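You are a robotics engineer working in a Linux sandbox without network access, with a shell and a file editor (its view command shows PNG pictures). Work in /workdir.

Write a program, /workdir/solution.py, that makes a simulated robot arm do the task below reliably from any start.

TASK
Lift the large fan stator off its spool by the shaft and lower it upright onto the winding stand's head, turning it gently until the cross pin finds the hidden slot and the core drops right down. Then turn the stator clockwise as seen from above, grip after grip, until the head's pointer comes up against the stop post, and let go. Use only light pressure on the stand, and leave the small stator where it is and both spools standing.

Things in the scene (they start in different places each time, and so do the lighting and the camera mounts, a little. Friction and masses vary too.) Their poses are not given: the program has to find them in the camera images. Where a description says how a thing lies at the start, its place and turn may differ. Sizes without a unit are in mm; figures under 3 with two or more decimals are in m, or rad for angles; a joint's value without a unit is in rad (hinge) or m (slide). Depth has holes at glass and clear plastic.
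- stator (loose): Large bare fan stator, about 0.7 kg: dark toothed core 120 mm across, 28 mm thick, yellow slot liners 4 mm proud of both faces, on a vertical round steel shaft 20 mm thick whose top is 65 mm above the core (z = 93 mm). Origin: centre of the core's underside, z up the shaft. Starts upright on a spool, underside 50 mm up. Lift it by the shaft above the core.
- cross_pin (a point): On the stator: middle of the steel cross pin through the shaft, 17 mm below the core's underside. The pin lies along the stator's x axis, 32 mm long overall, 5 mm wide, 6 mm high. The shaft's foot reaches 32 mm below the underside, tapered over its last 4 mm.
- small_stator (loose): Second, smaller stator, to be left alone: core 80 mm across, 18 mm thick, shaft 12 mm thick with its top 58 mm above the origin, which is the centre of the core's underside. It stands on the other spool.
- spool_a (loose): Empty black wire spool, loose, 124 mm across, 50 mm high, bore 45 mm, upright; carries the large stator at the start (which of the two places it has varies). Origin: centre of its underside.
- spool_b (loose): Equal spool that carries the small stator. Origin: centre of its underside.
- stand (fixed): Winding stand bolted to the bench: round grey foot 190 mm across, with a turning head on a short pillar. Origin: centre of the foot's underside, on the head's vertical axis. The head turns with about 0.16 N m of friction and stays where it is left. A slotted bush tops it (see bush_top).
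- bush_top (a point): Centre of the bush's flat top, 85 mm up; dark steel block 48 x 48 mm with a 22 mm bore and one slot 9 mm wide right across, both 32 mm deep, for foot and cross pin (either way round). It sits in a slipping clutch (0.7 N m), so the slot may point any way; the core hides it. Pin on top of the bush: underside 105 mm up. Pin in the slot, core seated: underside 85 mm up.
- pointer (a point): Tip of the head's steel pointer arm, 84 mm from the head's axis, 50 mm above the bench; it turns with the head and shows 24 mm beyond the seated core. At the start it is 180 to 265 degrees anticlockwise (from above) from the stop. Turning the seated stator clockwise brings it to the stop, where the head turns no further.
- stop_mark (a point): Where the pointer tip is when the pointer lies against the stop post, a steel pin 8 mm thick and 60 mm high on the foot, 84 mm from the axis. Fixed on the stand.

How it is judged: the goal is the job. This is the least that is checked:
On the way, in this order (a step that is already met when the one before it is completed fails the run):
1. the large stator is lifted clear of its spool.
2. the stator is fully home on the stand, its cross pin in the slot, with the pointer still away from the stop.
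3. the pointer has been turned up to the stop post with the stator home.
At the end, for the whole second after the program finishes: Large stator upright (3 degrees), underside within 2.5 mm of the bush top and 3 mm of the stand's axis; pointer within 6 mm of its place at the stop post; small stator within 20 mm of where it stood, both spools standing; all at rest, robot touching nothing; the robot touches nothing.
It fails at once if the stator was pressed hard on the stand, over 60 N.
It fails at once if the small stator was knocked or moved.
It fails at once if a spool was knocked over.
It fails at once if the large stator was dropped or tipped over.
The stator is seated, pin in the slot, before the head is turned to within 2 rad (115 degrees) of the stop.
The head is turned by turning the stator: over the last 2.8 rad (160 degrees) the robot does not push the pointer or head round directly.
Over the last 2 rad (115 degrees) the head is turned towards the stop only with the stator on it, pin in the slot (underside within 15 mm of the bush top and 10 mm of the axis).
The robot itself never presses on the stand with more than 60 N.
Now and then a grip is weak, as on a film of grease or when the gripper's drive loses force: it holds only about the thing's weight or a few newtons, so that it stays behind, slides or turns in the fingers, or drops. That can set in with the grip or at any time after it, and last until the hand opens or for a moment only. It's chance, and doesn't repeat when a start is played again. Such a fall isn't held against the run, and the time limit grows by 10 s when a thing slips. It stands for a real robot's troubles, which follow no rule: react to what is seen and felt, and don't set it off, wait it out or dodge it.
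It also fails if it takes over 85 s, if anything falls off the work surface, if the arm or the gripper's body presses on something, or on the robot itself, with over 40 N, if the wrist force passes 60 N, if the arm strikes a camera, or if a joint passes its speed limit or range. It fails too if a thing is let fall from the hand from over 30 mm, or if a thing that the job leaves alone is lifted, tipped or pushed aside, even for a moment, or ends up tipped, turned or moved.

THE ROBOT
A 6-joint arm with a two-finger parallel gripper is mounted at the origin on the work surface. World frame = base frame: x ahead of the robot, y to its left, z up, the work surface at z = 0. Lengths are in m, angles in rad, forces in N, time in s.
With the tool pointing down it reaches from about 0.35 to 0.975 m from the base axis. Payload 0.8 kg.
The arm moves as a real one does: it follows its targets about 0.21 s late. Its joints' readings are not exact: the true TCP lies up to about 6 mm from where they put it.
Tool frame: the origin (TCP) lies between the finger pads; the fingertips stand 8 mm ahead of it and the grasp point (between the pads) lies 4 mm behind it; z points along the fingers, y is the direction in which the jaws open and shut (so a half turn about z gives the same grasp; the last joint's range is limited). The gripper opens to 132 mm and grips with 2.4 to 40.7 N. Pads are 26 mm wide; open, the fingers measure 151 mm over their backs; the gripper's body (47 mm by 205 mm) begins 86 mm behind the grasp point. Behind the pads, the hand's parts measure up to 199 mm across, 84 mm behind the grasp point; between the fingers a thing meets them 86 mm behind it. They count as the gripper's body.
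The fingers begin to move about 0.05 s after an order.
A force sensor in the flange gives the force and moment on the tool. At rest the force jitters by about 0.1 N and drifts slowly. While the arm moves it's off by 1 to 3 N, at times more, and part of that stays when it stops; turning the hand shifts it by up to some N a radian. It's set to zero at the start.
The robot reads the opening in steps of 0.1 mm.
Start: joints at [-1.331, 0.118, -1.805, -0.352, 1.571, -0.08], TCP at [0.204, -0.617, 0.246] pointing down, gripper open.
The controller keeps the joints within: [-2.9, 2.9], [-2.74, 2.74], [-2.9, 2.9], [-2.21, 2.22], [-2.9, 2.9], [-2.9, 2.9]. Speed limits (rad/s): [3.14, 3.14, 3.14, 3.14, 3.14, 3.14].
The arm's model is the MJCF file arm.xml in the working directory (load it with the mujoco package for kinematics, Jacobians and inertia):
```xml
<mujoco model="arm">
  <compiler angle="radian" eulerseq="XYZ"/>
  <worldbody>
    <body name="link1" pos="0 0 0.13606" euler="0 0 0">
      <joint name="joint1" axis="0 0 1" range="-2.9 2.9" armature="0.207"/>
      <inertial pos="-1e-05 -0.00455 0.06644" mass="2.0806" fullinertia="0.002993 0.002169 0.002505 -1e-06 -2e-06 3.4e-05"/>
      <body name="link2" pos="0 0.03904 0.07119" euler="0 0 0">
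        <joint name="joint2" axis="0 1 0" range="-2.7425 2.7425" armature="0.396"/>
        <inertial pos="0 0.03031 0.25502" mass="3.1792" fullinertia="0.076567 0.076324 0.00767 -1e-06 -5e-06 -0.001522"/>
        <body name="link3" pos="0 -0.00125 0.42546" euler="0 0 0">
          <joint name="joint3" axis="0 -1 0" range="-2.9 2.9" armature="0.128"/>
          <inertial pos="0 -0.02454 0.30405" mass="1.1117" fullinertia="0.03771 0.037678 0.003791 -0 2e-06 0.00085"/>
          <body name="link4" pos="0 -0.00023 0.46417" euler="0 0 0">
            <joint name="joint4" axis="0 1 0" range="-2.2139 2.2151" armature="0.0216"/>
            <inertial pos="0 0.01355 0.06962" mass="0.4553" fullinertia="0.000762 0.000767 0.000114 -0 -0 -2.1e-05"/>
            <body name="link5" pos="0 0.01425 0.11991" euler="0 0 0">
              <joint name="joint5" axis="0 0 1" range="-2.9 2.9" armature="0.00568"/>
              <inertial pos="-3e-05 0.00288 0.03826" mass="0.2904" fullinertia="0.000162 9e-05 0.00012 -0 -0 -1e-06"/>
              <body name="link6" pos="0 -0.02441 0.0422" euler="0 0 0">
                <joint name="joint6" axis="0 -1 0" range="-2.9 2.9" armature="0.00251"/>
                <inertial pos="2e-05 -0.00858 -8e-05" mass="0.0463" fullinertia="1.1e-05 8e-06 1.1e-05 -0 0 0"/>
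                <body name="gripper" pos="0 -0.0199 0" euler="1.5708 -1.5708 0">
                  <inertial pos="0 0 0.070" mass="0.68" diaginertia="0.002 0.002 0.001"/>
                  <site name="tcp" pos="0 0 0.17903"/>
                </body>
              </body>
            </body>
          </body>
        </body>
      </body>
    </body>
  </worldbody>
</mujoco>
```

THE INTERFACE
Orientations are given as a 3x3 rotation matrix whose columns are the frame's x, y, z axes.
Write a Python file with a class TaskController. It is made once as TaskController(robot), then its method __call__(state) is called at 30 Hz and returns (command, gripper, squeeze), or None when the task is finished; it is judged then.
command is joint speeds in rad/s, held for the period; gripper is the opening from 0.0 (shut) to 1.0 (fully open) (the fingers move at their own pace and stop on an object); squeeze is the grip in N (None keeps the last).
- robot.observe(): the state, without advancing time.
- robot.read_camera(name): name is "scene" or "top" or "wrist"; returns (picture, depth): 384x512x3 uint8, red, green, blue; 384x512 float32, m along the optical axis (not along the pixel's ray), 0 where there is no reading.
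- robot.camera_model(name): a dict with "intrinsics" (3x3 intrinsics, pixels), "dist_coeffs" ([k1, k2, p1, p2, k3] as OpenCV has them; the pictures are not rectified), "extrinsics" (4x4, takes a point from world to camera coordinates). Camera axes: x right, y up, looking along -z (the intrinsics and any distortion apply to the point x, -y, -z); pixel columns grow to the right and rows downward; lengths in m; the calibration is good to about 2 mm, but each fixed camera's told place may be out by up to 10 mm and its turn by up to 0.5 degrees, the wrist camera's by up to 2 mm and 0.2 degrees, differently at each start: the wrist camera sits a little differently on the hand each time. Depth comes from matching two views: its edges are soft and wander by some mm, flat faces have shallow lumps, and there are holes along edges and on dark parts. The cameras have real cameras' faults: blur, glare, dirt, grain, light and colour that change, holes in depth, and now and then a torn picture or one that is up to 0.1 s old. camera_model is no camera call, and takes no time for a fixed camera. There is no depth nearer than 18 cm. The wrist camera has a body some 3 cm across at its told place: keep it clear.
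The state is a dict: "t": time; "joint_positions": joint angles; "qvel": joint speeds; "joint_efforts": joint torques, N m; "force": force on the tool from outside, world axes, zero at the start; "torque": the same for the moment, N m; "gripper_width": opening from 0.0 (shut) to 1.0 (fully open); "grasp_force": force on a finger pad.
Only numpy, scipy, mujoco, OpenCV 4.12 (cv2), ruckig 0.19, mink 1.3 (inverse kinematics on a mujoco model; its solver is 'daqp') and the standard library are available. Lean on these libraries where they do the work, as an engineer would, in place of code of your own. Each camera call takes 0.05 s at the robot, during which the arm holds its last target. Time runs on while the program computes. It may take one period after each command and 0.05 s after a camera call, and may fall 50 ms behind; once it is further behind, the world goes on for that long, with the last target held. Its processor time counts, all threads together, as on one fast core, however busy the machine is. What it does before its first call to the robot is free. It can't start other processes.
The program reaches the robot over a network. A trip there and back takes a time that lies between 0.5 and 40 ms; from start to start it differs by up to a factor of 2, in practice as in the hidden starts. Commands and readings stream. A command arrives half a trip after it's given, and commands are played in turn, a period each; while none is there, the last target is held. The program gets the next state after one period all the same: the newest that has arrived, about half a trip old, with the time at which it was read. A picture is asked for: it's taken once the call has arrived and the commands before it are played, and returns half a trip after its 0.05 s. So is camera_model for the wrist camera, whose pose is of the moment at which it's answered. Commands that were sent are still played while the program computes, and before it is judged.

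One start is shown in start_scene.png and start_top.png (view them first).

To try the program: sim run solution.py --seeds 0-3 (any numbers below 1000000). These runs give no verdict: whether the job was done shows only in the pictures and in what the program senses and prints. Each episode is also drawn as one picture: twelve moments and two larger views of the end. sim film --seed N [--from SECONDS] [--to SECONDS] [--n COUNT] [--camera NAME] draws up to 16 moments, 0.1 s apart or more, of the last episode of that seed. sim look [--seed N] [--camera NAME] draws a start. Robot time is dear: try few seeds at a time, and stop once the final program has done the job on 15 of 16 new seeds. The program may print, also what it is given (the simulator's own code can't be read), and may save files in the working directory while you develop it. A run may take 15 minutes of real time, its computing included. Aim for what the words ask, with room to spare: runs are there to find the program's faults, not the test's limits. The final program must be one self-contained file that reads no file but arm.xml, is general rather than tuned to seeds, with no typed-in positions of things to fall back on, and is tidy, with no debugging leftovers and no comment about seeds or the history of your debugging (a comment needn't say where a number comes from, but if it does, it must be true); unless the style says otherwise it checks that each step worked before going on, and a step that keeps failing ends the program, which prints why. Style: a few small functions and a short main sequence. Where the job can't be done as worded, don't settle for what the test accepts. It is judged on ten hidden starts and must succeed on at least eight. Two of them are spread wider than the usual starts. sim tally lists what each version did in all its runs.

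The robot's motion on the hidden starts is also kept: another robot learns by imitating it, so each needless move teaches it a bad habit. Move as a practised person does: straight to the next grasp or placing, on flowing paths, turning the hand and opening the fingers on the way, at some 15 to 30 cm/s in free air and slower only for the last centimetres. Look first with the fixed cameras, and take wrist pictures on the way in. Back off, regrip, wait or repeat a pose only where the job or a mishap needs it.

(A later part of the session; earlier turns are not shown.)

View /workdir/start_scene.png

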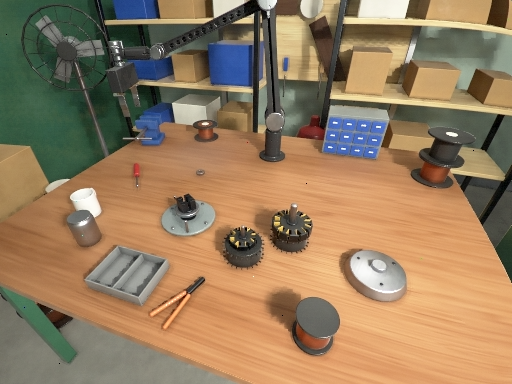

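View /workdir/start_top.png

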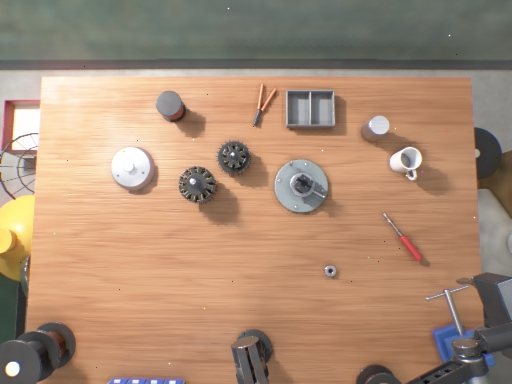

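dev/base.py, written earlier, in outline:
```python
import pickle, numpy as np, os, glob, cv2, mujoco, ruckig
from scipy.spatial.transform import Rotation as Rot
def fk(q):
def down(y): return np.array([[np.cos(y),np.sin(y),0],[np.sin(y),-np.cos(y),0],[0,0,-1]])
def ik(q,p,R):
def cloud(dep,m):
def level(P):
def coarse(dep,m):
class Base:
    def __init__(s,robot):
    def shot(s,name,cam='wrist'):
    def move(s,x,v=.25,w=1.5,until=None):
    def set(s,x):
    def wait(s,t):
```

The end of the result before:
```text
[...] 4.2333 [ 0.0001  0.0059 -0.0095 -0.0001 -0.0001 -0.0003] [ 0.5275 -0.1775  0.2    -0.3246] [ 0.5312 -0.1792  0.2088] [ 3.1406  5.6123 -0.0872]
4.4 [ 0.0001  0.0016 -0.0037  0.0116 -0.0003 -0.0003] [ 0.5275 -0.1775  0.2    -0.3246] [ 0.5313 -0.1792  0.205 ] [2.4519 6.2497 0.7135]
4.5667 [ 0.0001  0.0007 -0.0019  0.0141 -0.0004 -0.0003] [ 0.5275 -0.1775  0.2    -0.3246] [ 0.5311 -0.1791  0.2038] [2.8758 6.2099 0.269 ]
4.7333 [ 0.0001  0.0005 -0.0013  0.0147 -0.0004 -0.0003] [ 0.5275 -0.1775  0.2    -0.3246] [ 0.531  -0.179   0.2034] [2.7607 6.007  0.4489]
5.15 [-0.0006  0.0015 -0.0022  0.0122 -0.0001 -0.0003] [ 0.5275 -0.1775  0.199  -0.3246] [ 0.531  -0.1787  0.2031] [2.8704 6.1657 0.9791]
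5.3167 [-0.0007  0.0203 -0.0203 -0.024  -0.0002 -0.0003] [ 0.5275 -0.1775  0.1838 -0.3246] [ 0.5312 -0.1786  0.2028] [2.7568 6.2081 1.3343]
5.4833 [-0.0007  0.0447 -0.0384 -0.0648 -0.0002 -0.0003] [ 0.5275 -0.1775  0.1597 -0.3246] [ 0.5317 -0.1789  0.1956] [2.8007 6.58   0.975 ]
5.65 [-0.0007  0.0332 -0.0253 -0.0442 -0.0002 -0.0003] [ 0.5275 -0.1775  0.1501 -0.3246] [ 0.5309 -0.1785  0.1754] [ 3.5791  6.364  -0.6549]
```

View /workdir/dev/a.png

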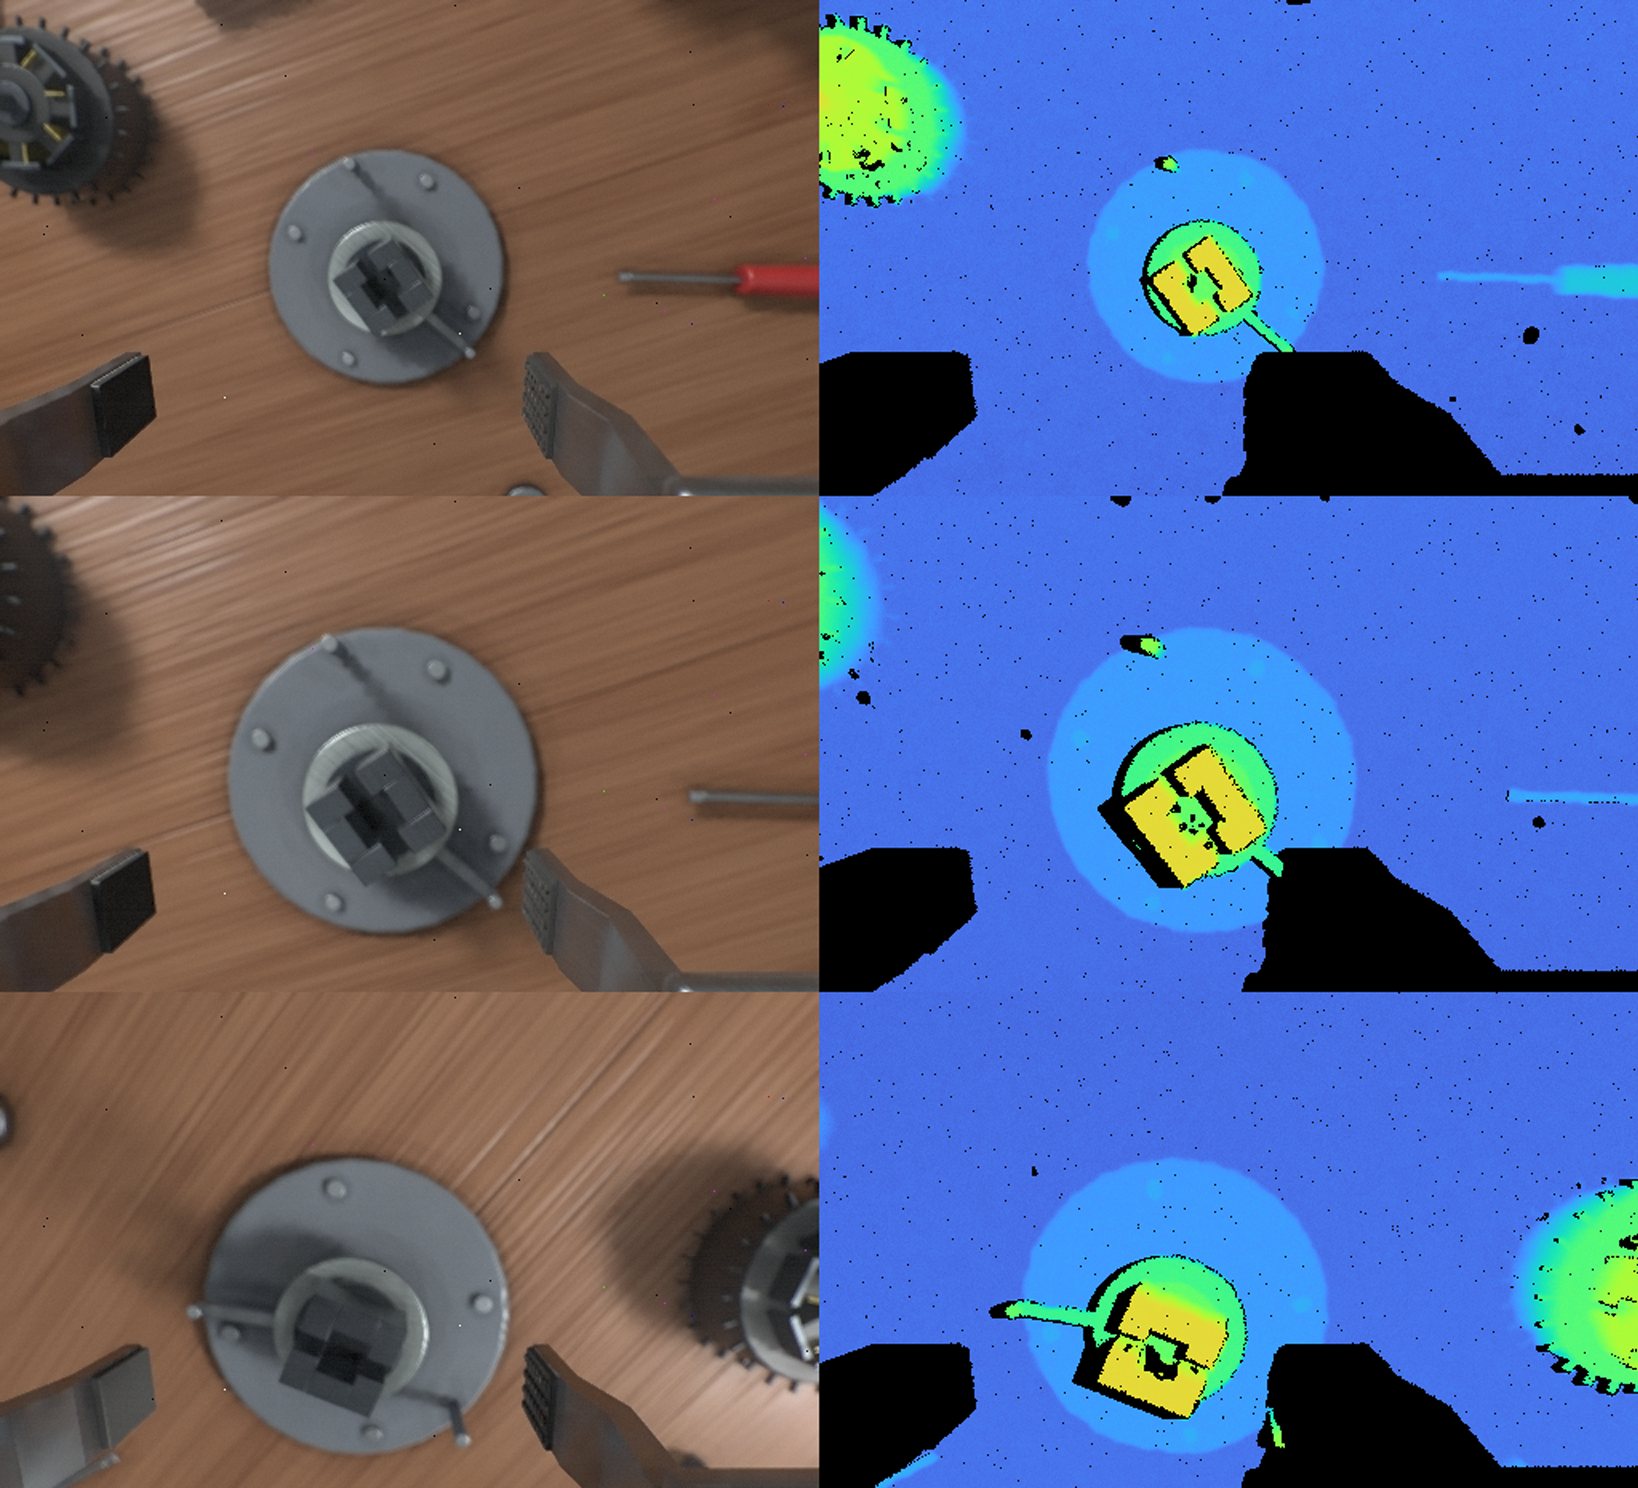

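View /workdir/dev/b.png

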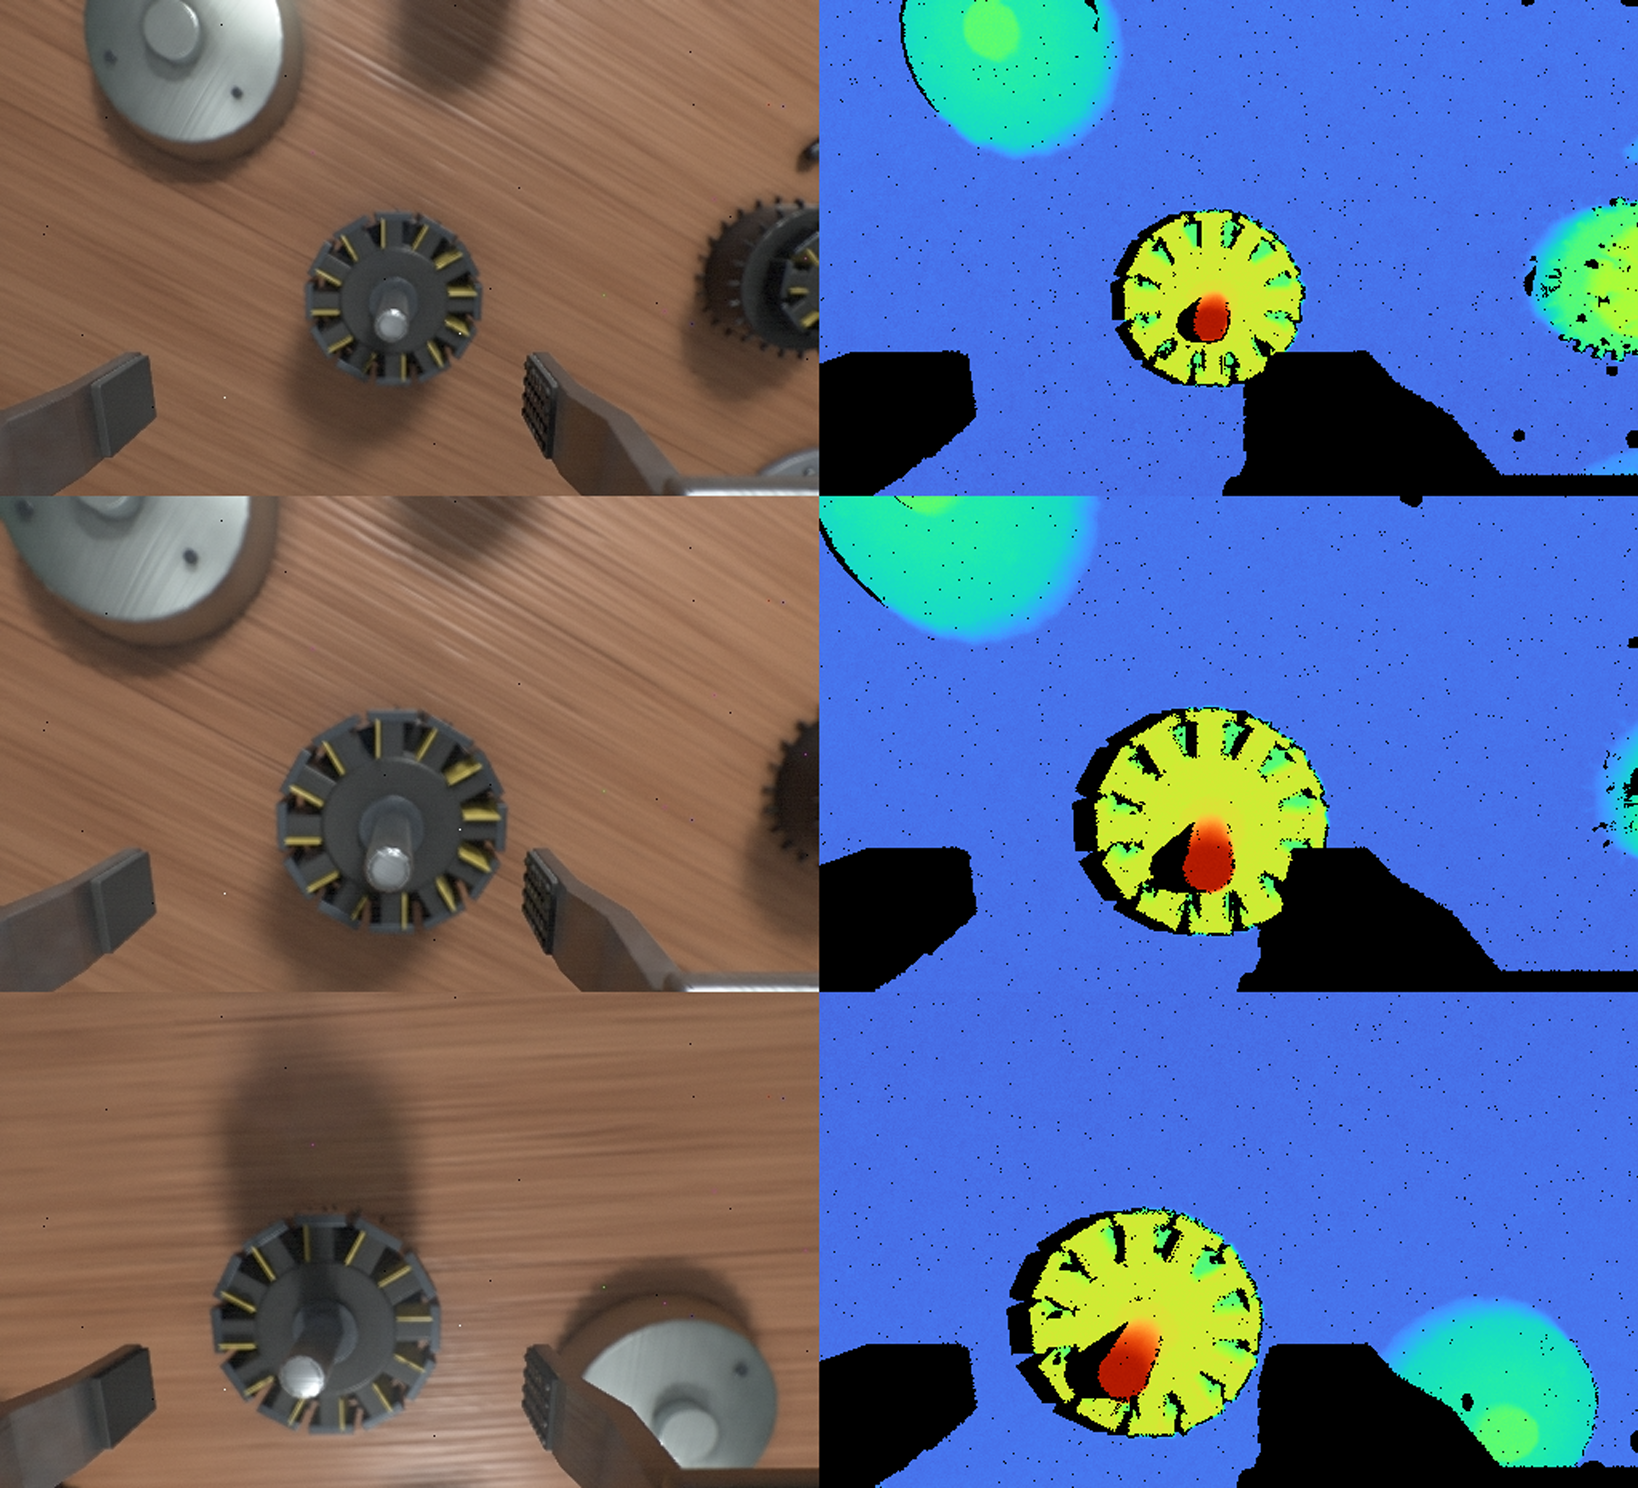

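```bash
cd /workdir; cat > dev/plot.py <<'E'
import cv2,numpy as np
def plot(fn,t,rows,W=1500,h=170,tags=None):
    im=np.full((h*len(rows)+20,W,3),255,np.uint8);cols=[(0,0,220),(0,150,0),(220,0,0),(0,0,0),(200,0,200),(0,160,200)]
    t=np.array(t);X=70+(t-t[0])/(t[-1]-t[0])*(W-80)
    step=1 if t[-1]-t[0]<40 else 5
    for s in np.arange(np.ceil(t[0]),t[-1],step):
        x=int(np.interp(s,t,X));cv2.line(im,(x,0),(x,len(im)-20),(230,230,230));cv2.putText(im,f'{s:.0f}',(x-5,len(im)-5),0,.4,(0,0,0))
    if tags is not None:
        for i in range(1,len(t)):
            if tags[i]!=tags[i-1]:cv2.line(im,(int(X[i]),0),(int(X[i]),len(im)),(255,200,150));cv2.putText(im,tags[i],(int(X[i]),25+12*(i%4)),0,.4,(200,100,0))
    for k,(n,Y) in enumerate(rows):
        Y=np.array(Y,float).reshape(len(t),-1);lo,hi=Y.min(),Y.max()+1e-9
        f=lambda y:k*h+h-8-(y-lo)/(hi-lo)*(h-16)
        for y in np.linspace(lo,hi,5):cv2.line(im,(70,int(f(y))),(W,int(f(y))),(225,225,225));cv2.putText(im,f'{y:.4g}',(0,int(f(y))+4),0,.38,(0,0,0))
        for j in range(Y.shape[1]):cv2.polylines(im,[np.c_[X,f(Y[:,j])].astype(np.int32)],False,cols[j%6],1,cv2.LINE_AA)
        cv2.putText(im,n,(80,k*h+14),0,.5,(0,0,0));cv2.line(im,(0,k*h),(W,k*h),(0,0,0))
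    cv2.imwrite(fn,im)
E
python - <<'E'
import pickle,cv2,numpy as np,sys
sys.path.insert(0,'dev');from base import *;from plot import plot
d=pickle.load(open('dev/e1.pkl','rb'));L=d['log'];g=lambda k:np.array([l[k] for l in L])
plot('dev/a.png',g('t'),[('x',g('x')[:,:3]),('yaw,q6',np.c_[g('x')[:,3],g('joint_positions')[:,5]]),('dq',np.clip(g('qc')-g('joint_positions'),-.025,.025)),('F',g('force')),('M',g('torque')),('eff',g('joint_efforts')[:,4:])])
for p in d['pics'][1::2]:
    X=cloud(p['dep'],p['m'])[p['dep']>0]
    T=fk(p['c']['joint_positions'])
    print(p['name'],level(X),T[:3,2],T[:3,3],(np.linalg.inv(T)@np.linalg.inv(p['m']['extrinsics']))[:3,3])
y=g('x')[:,3];Ts=np.array([fk(q) for q in g('joint_positions')]);y=np.arctan2(Ts[:,1,0],Ts[:,0,0])
A=np.c_[np.ones(len(y)),np.cos(y),np.sin(y)]
for k in('force','torque'):
    c=np.linalg.lstsq(A,g(k),rcond=None)[0];print(c,(g(k)-A@c).std(0))
E
```

View /workdir/dev/a.png

```text
stand0.25_0 [ 0.0048 -0.0008  0.0021] [ 0.014  -0.0069 -0.9999] [ 0.5307 -0.1791  0.253 ] [ 0.0631  0.0232 -0.159 ]
stand0.2_0 [ 0.0046 -0.0011  0.002 ] [ 0.0148 -0.0062 -0.9999] [ 0.5309 -0.179   0.2032] [ 0.0631  0.0232 -0.159 ]
stand0.15_0 [ 0.0046 -0.0007  0.002 ] [ 0.0147 -0.0063 -0.9999] [ 0.5311 -0.1786  0.1531] [ 0.0631  0.0232 -0.159 ]
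stand0.15_1.3 [ 0.0058 -0.0031  0.001 ] [ 0.0147 -0.006  -0.9999] [ 0.5311 -0.1785  0.153 ] [ 0.0631  0.0232 -0.159 ]
stand0.15_2.6 [ 0.0074 -0.0059 -0.0002] [ 0.0148 -0.0058 -0.9999] [ 0.531  -0.1789  0.153 ] [ 0.0631  0.0232 -0.159 ]
stand0.15_-1.5 [ 0.0068 -0.0014  0.0007] [ 0.0146 -0.0062 -0.9999] [ 0.5309 -0.179   0.153 ] [ 0.0631  0.0232 -0.159 ]
stator0.25_0 [0.004  0.0025 0.002 ] [ 0.0144  0.0065 -0.9999] [0.5608 0.289  0.2531] [ 0.0631  0.0232 -0.159 ]
stator0.2_0 [0.0042 0.0027 0.0016] [ 0.0147  0.0065 -0.9999] [0.5608 0.2892 0.2032] [ 0.0631  0.0232 -0.159 ]
stator0.17_0 [0.0041 0.0026 0.0016] [ 0.0146  0.0064 -0.9999] [0.5608 0.2892 0.1731] [ 0.0631  0.0232 -0.159 ]
stator0.17_1.3 [0.0059 0.0008 0.0013] [ 0.0145  0.0064 -0.9999] [0.5608 0.2892 0.1731] [ 0.0631  0.0232 -0.159 ]
stator0.17_2.6 [0.0075 0.0016 0.0001] [ 0.0145  0.0064 -0.9999] [0.5608 0.2892 0.1731] [ 0.0631  0.0232 -0.159 ]
[[-4.3768  6.1084  0.2265]
 [ 6.7777  2.3489  0.1897]
 [-2.2628  6.8025  0.2916]] [0.523  0.5151 0.6002]
[[ 0.0428  0.0304  0.0694]
 [ 0.0098 -0.04    0.0764]
 [ 0.0392  0.0099  0.0989]] [0.0224 0.0169 0.0099]
```

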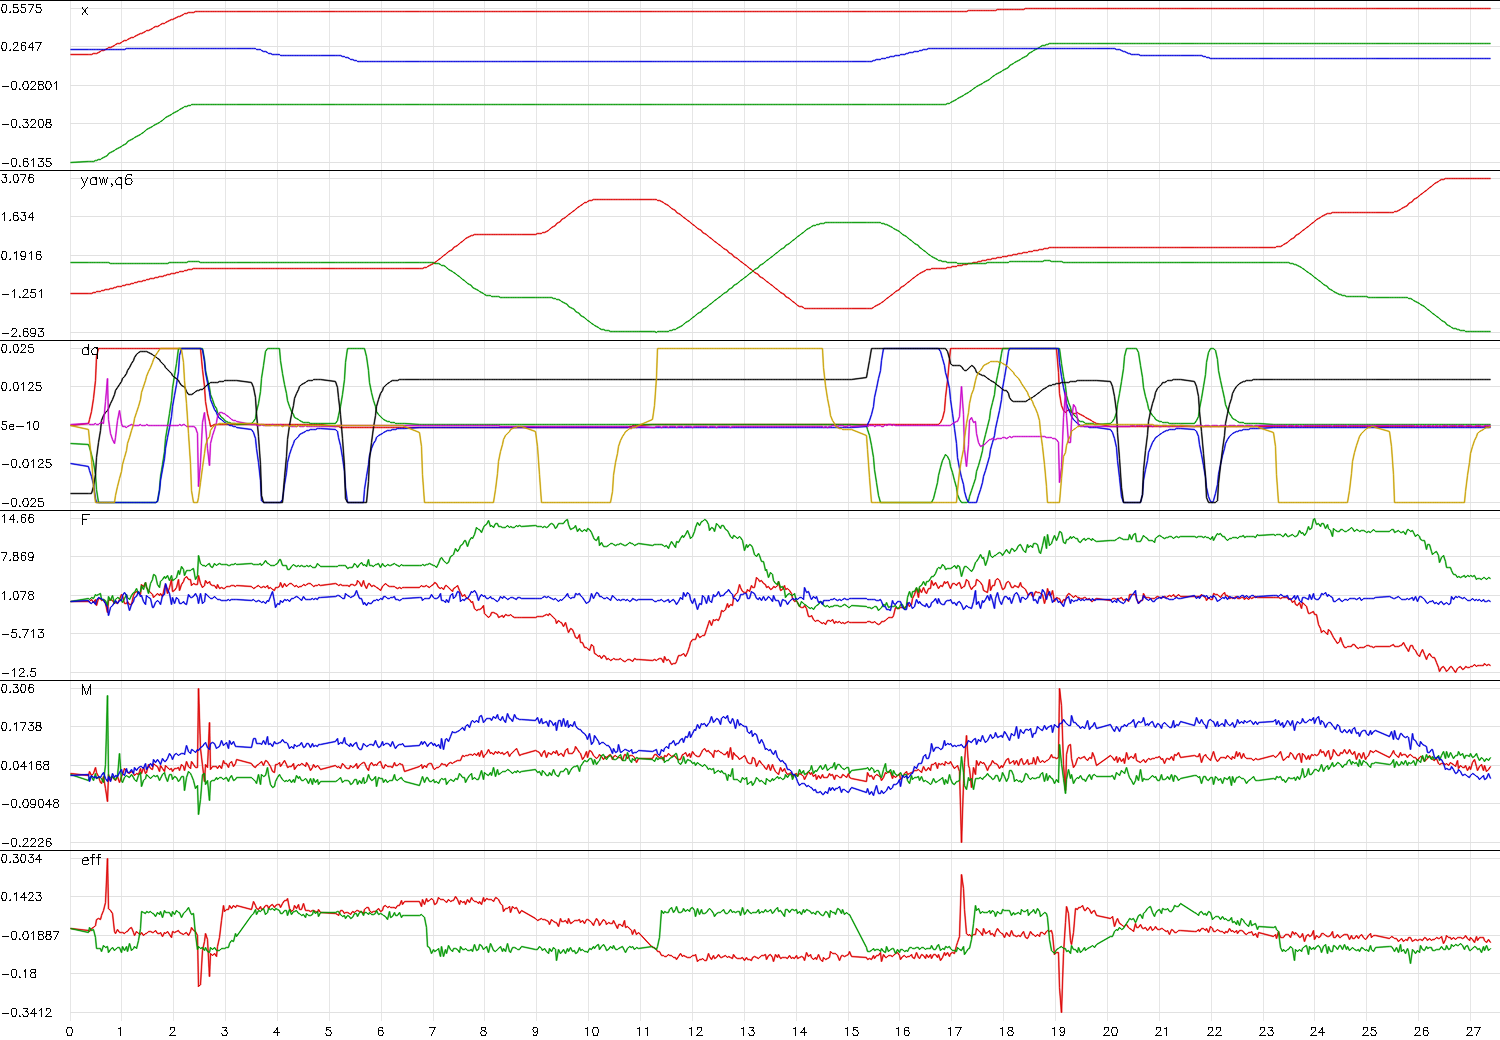

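```bash
cd /workdir; cat > dev/p1.py <<'E'
import pickle,cv2,numpy as np,sys
from base import *
from scipy.optimize import least_squares
d=pickle.load(open('dev/e1.pkl','rb'))
def circ(p,r=None):
    c=p.mean(0);f=least_squares(lambda x:np.linalg.norm(p-x[:2],axis=1)-x[2],[*c,.05],loss='cauchy',f_scale=.0007);return f.x,np.median(np.abs(f.fun))
def rim(p,c):
    a=((np.arctan2(*(p-c).T[::-1])+np.pi)/2/np.pi*90).astype(int)%90;r=np.linalg.norm(p-c,axis=1)
    return np.array([p[a==k][r[a==k].argmax()] for k in np.unique(a)])
def proj(P,m):
    E=m['extrinsics'];c=(P@E[:3,:3].T+E[:3,3])*[1,-1,-1]
    return cv2.projectPoints(c.reshape(-1,3),np.zeros(3),np.zeros(3),m['intrinsics'],m['dist_coeffs'])[0].reshape(*P.shape[:-1],2).astype(np.float32)
def rgbrim(im,m,c,z,r,lv):
    a=np.linspace(0,2*np.pi,90,endpoint=False)[:,None];rr=r+np.arange(-.006,.006,.0002)
    P=np.stack([c[0]+rr*np.cos(a),c[1]+rr*np.sin(a),0*a*rr+z],-1);P[...,2]+=P[...,:2]@lv[:2]+lv[2]
    uv=proj(P,m);S=cv2.remap(im.astype(np.float32),uv[...,0],uv[...,1],cv2.INTER_LINEAR)
    g=np.linalg.norm(cv2.GaussianBlur(np.gradient(S,axis=1),(9,1),2),axis=2);k=g.argmax(1)
    return P[np.arange(90),k,:2]
for p in d['pics'][1:]:
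    X=cloud(p['dep'],p['m'])[p['dep']>0];lv=level(X);X[:,2]-=X[:,:2]@lv[:2]+lv[2]
    if 'stand' in p['name']:
        c=np.array([.5275,-.1775]);r=np.linalg.norm(X[:,:2]-c,axis=1)
        b=X[(r<.05)&(abs(X[:,2]-.085)<.004)];R=cv2.minAreaRect((b[:,:2]*1000).astype(np.float32));c=np.array(R[0])/1000
        f=X[(r<.11)&(abs(X[:,2]-.012)<.005)];h=X[(r<.06)&(abs(X[:,2]-.052)<.005)]
        print(p['name'],np.round([*R[0],*R[1],R[2]],1),b.mean(0)*1000,'foot',circ(rim(f[:,:2],c))[0]*1000,np.median(f[:,2]).round(4),'head',circ(rim(h[:,:2],c))[0]*1000,np.median(h[:,2]).round(4),'rgb',circ(rgbrim(p['im'],p['m'],c,.012,.095,lv))[0]*1000)
    else:
        c=np.array([.5575,.2875]);r=np.linalg.norm(X[:,:2]-c,axis=1)
        b=X[(r<.08)&(abs(X[:,2]-.078)<.004)];s=X[(r<.03)&(X[:,2]>.139)];x,e=circ(rim(b[:,:2],c))
        print(p['name'],x*1000,e,np.median(b[:,2]),s.mean(0)*1000,circ(rgbrim(p['im'],p['m'],x,.078,.06,lv))[0]*1000)
E
sed -i 's/precision=4/precision=2/' dev/base.py; python dev/p1.py;sed -i 's/precision=2/precision=4/' dev/base.py
```

```text
stand0.25_0 [ 533.6 -189.9   48.    48.5   17. ] [ 534.36 -190.33   84.61] foot [ 533.52 -190.44   94.43] 0.0119 head [ 533.68 -189.2    39.57] 0.0495 rgb [ 534.35 -190.32   93.47]
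stand0.25_0 [ 533.  -190.1   48.9   47.5   16.7] [ 534.18 -190.16   84.68] foot [ 533.48 -190.43   94.38] 0.0119 head [ 533.89 -189.27   39.62] 0.0494 rgb [ 534.37 -190.29   93.51]
stand0.2_0 [ 533.5 -190.6   48.1   48.2   16.7] [ 534.51 -190.72   84.71] foot [ 533.41 -190.24   94.35] 0.0119 head [ 533.51 -189.7    40.03] 0.0486 rgb [ 534.27 -190.49   93.39]
stand0.2_0 [ 533.9 -190.1   47.6   47.9   17. ] [ 534.86 -190.1    84.61] foot [ 533.36 -190.27   94.51] 0.0119 head [ 533.76 -189.45   40.08] 0.0492 rgb [ 534.41 -190.29   93.49]
stand0.15_0 [ 533.4 -190.8   48.8   48.9   17. ] [ 534.58 -190.88   84.62] foot [ 533.49 -190.42   94.51] 0.0118 head [ 533.97 -189.74   40.22] 0.0488 rgb [ 534.64 -190.71   93.3 ]
stand0.15_0 [ 533.5 -190.9   48.5   48.9   16.6] [ 534.49 -190.8    84.62] foot [ 533.52 -190.57   94.64] 0.0118 head [ 533.92 -189.57   40.27] 0.0488 rgb [ 534.57 -190.72   93.3 ]
stand0.15_1.3 [ 533.6 -194.3   48.9   48.6   17.4] [ 534.17 -192.98   84.55] foot [ 533.79 -194.54   94.38] 0.0118 head [ 533.37 -193.55   40.07] 0.051 rgb [ 534.87 -194.     93.41]
stand0.15_1.3 [ 533.9 -194.2   48.8   48.3   16.8] [ 534.18 -193.17   84.57] foot [ 533.93 -194.63   94.46] 0.0118 head [ 548.1  -186.97   27.91] 0.0502 rgb [ 534.97 -194.06   93.44]
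stand0.15_2.6 [ 537.4 -194.4   47.9   48.8   16.7] [ 536.74 -193.64   84.43] foot [ 537.55 -194.64   93.75] 0.0117 head [ 537.1  -194.55   39.92] 0.0492 rgb [ 537.95 -194.45   93.37]
stand0.15_2.6 [ 537.4 -194.5   47.8   49.2   16.8] [ 536.57 -193.6    84.4 ] foot [ 537.13 -193.96   93.2 ] 0.0117 head [ 537.22 -195.     39.97] 0.0493 rgb [ 537.97 -194.26   93.24]
stand0.15_-1.5 [ 537.5 -189.2   48.3   48.6   16.8] [ 537.1  -190.53   84.66] foot [ 538.04 -189.36   94.49] 0.0119 head [ 538.6  -189.96   40.36] 0.0501 rgb [ 538.02 -189.77   93.4 ]
stand0.15_-1.5 [ 537.4 -189.4   48.1   48.4   16.9] [ 537.21 -190.65   84.6 ] foot [ 538.   -189.3    94.59] 0.0119 head [ 538.42 -190.16   40.09] 0.0504 rgb [ 537.98 -189.78   93.34]
stator0.25_0 [563.74 272.5   59.55] 0.0005679044343692465 0.07773989517134487 [564.61 272.87 142.44] [564.3  272.2   59.73]
stator0.25_0 [563.89 272.28  59.5 ] 0.0004292241588146825 0.07772394779572336 [564.37 272.47 142.47] [564.32 271.89  59.74]
stator0.2_0 [564.04 272.08  59.88] 0.0004394231402781168 0.07779940590695338 [565.07 272.5  142.55] [565.19 272.03  59.56]
stator0.2_0 [563.93 272.13  59.73] 0.0005095528737129075 0.0777289022283074 [564.87 272.39 142.46] [564.54 271.86  59.6 ]
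stator0.17_0 [564.1  272.21  59.82] 0.0005389948201898268 0.07776389608373185 [565.48 272.37 142.45] [564.76 271.71  59.64]
stator0.17_0 [564.19 272.23  59.84] 0.0004245312816135785 0.07777716339071108 [565.38 272.32 142.41] [564.67 271.72  59.66]
stator0.17_1.3 [567.02 269.62  59.85] 0.0004742666882231808 0.07772013144604248 [566.94 270.63 142.33] [567.62 269.38  59.72]
stator0.17_1.3 [567.18 269.54  59.84] 0.000534897391237462 0.07775154577453944 [566.6  270.57 142.35] [567.68 269.52  59.73]
stator0.17_2.6 [570.29 271.75  59.88] 0.0004702159401191973 0.0778034144940101 [569.03 272.16 142.49] [570.32 271.92  59.88]
stator0.17_2.6 [570.42 271.54  59.93] 0.00040399161018613017 0.07779123233520512 [569.11 272.11 142.46] [570.44 271.67  59.66]
```

```bash
cd /workdir; cat > dev/p2.py <<'E'
import pickle,cv2,numpy as np,sys,glob
from base import *
d=pickle.load(open('dev/e1.pkl','rb'))
p=d['pics'][1];mount=np.linalg.inv(fk(p['c']['joint_positions']))@np.linalg.inv(p['m']['extrinsics']);print(mount)
obs=[(533.5,-190.7),(533.8,-194.4),(537.4,-194.4),(537.7,-189.3)];A=[];b=[]
for i,o in zip((5,7,9,11),obs):
    R=fk(d['pics'][i]['c']['joint_positions'])[:2,:2];A.append(np.c_[np.eye(2),R]);b.append(o)
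print('e tool',np.linalg.lstsq(np.vstack(A),np.ravel(b),rcond=None)[:2])
def view(im,dep,m):
    x,y=np.meshgrid(np.arange(.03,-.03,-.0002),np.arange(-.09,.09,.0002),indexing='ij')
    P=np.stack([x,y,0*x+.008],-1);E=np.linalg.inv(mount);c=(P@E[:3,:3].T+E[:3,3])*[1,-1,-1]
    uv=cv2.projectPoints(c.reshape(-1,3),np.zeros(3),np.zeros(3),m['intrinsics'],m['dist_coeffs'])[0].reshape(*x.shape,2).astype(np.float32)
    a=cv2.remap(im,uv,None,cv2.INTER_CUBIC)[...,::-1].copy();h=cv2.remap((dep==0).astype(np.float32),uv,None,cv2.INTER_LINEAR)
    cols=h[:, np.r_[60:90,810:840]];top=.03-.0002*(1-cols[40:130]).sum(0)-.008
    rows=h[110:140,60:220];inner=-.09+.0002*(60+rows.sum(1))
    print(np.median(top[:30]),np.median(top[30:]),np.median(inner))
    for cc in cv2.findContours((h>.5).astype(np.uint8),cv2.RETR_LIST,cv2.CHAIN_APPROX_NONE)[0]:
        if len(cc)>100:cv2.drawContours(a,[cc],0,(0,255,0))
    for yy in(-.066,.066):cv2.drawMarker(a,(int((yy+.09)/.0002),int((.03-.013)/.0002)),(0,0,255))
    return a[30:230]
V=[view(p['im'],p['dep'],p['m']) for p in d['pics'][1:]][:1]
print()
for f in sorted(glob.glob('dev/g*.pkl')):
    (im,dep),m=pickle.load(open(f,'rb'))['wrist'];V.append(view(im,dep,m))
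cv2.imwrite('dev/a.png',np.vstack(V))
E
python dev/p2.py
```

View /workdir/dev/a.png

```text
[[ 0.      0.9731  0.2305  0.0631]
 [ 1.     -0.      0.0001  0.0232]
 [ 0.0001  0.2305 -0.9731 -0.159 ]
 [ 0.      0.      0.      1.    ]]
e tool (array([ 536.0957, -192.0678,   -2.955 ,   -0.6084]), array([0.288]))
0.009206249 0.008756249 -0.06715821
0.009449511 0.008756249 -0.066770315
0.00921621 0.008948047 -0.06716134
0.009209374 0.008578711 -0.06701856
0.009476074 0.008578711 -0.06700753
0.009346191 0.009038475 -0.067200005
0.009545996 0.008614844 -0.06710987
0.009448632 0.008578711 -0.06705411
0.009211229 0.008948047 -0.06727187
0.009212499 0.008578711 -0.06721582
0.009258495 0.008578711 -0.06726289
0.009209374 0.008578711 -0.06713125
0.009624609 0.008948047 -0.06738506
0.009212499 0.009140917 -0.06693594
0.009210351 0.008578711 -0.06578213
0.009233105 0.008578711 -0.06717549
0.009334472 0.008578711 -0.067397565
0.009523633 0.008948047 -0.06715274
0.009224902 0.008948047 -0.067109086
0.009553808 0.008948047 -0.06723721
0.009240233 0.0091111325 -0.064727835
0.00925039 0.008756249 -0.06391846

0.009206249 0.010322948 -0.06572813
0.009497949 0.010597167 -0.067120805
0.009645996 0.009337499 -0.065000005
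0.010399998 0.011366014 -0.066109374
0.01099375 0.012884081 -0.06457275
0.012326366 0.013528417 -0.06449063
```

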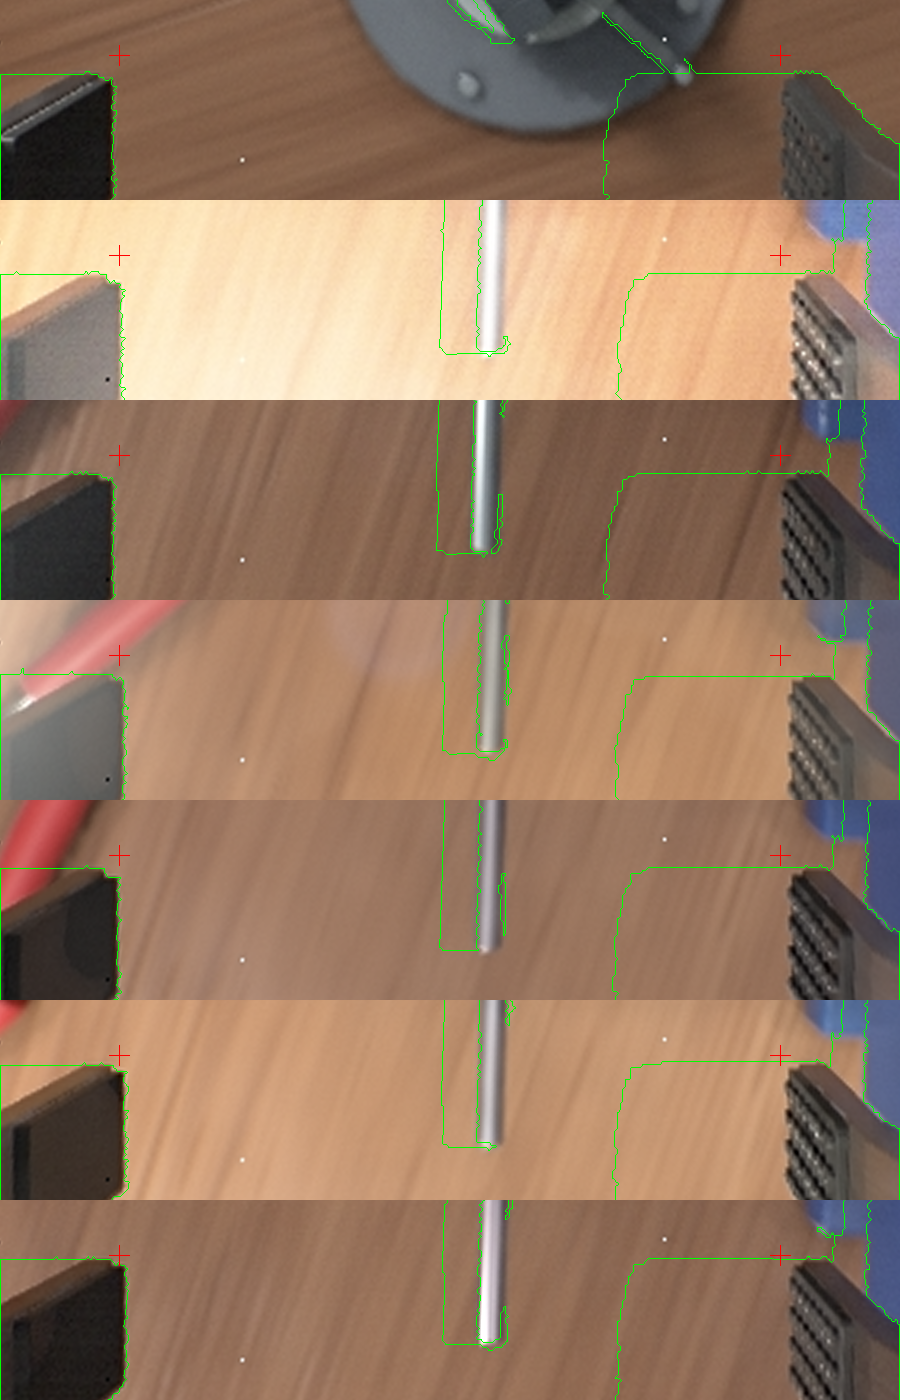

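```bash
cd /workdir; cat > dev/p3.py <<'E'
import pickle,cv2,numpy as np,sys,glob
from base import *
V=[]
for f in sorted(glob.glob('dev/g*.pkl')):
    (im,dep),m=pickle.load(open(f,'rb'))['top'];a,c=coarse(dep,m)
    X=cloud(dep,m);lv=level(X[(dep>0)&(X[...,0]>.2)]);X[...,2]-=X[...,:2]@lv[:2]+lv[2]
    an=np.radians(np.arange(-90,270,.5))[None];rr=np.arange(.04,.11,.0005)[:,None]
    P=np.stack([c[0]+rr*np.cos(an),c[1]+rr*np.sin(an),0*an*rr+.052],-1);P[...,2]+=P[...,:2]@lv[:2]+lv[2]
    E=m['extrinsics'];cc=(P@E[:3,:3].T+E[:3,3])*[1,-1,-1]
    uv=cv2.projectPoints(cc.reshape(-1,3),np.zeros(3),np.zeros(3),m['intrinsics'],m['dist_coeffs'])[0].reshape(*P.shape[:2],2).astype(np.float32)
    H=cv2.remap(X[...,2].astype(np.float32),uv,None,cv2.INTER_NEAREST)
    h=cv2.applyColorMap(np.clip(H/.06*255,0,255).astype(np.uint8),cv2.COLORMAP_TURBO);h[H>.5]=0
    V.append(np.hstack([cv2.remap(im,uv,None,cv2.INTER_CUBIC)[...,::-1],h]))
cv2.imwrite('dev/a.png',np.vstack(V))
E
python dev/p3.py
```

View /workdir/dev/a.png

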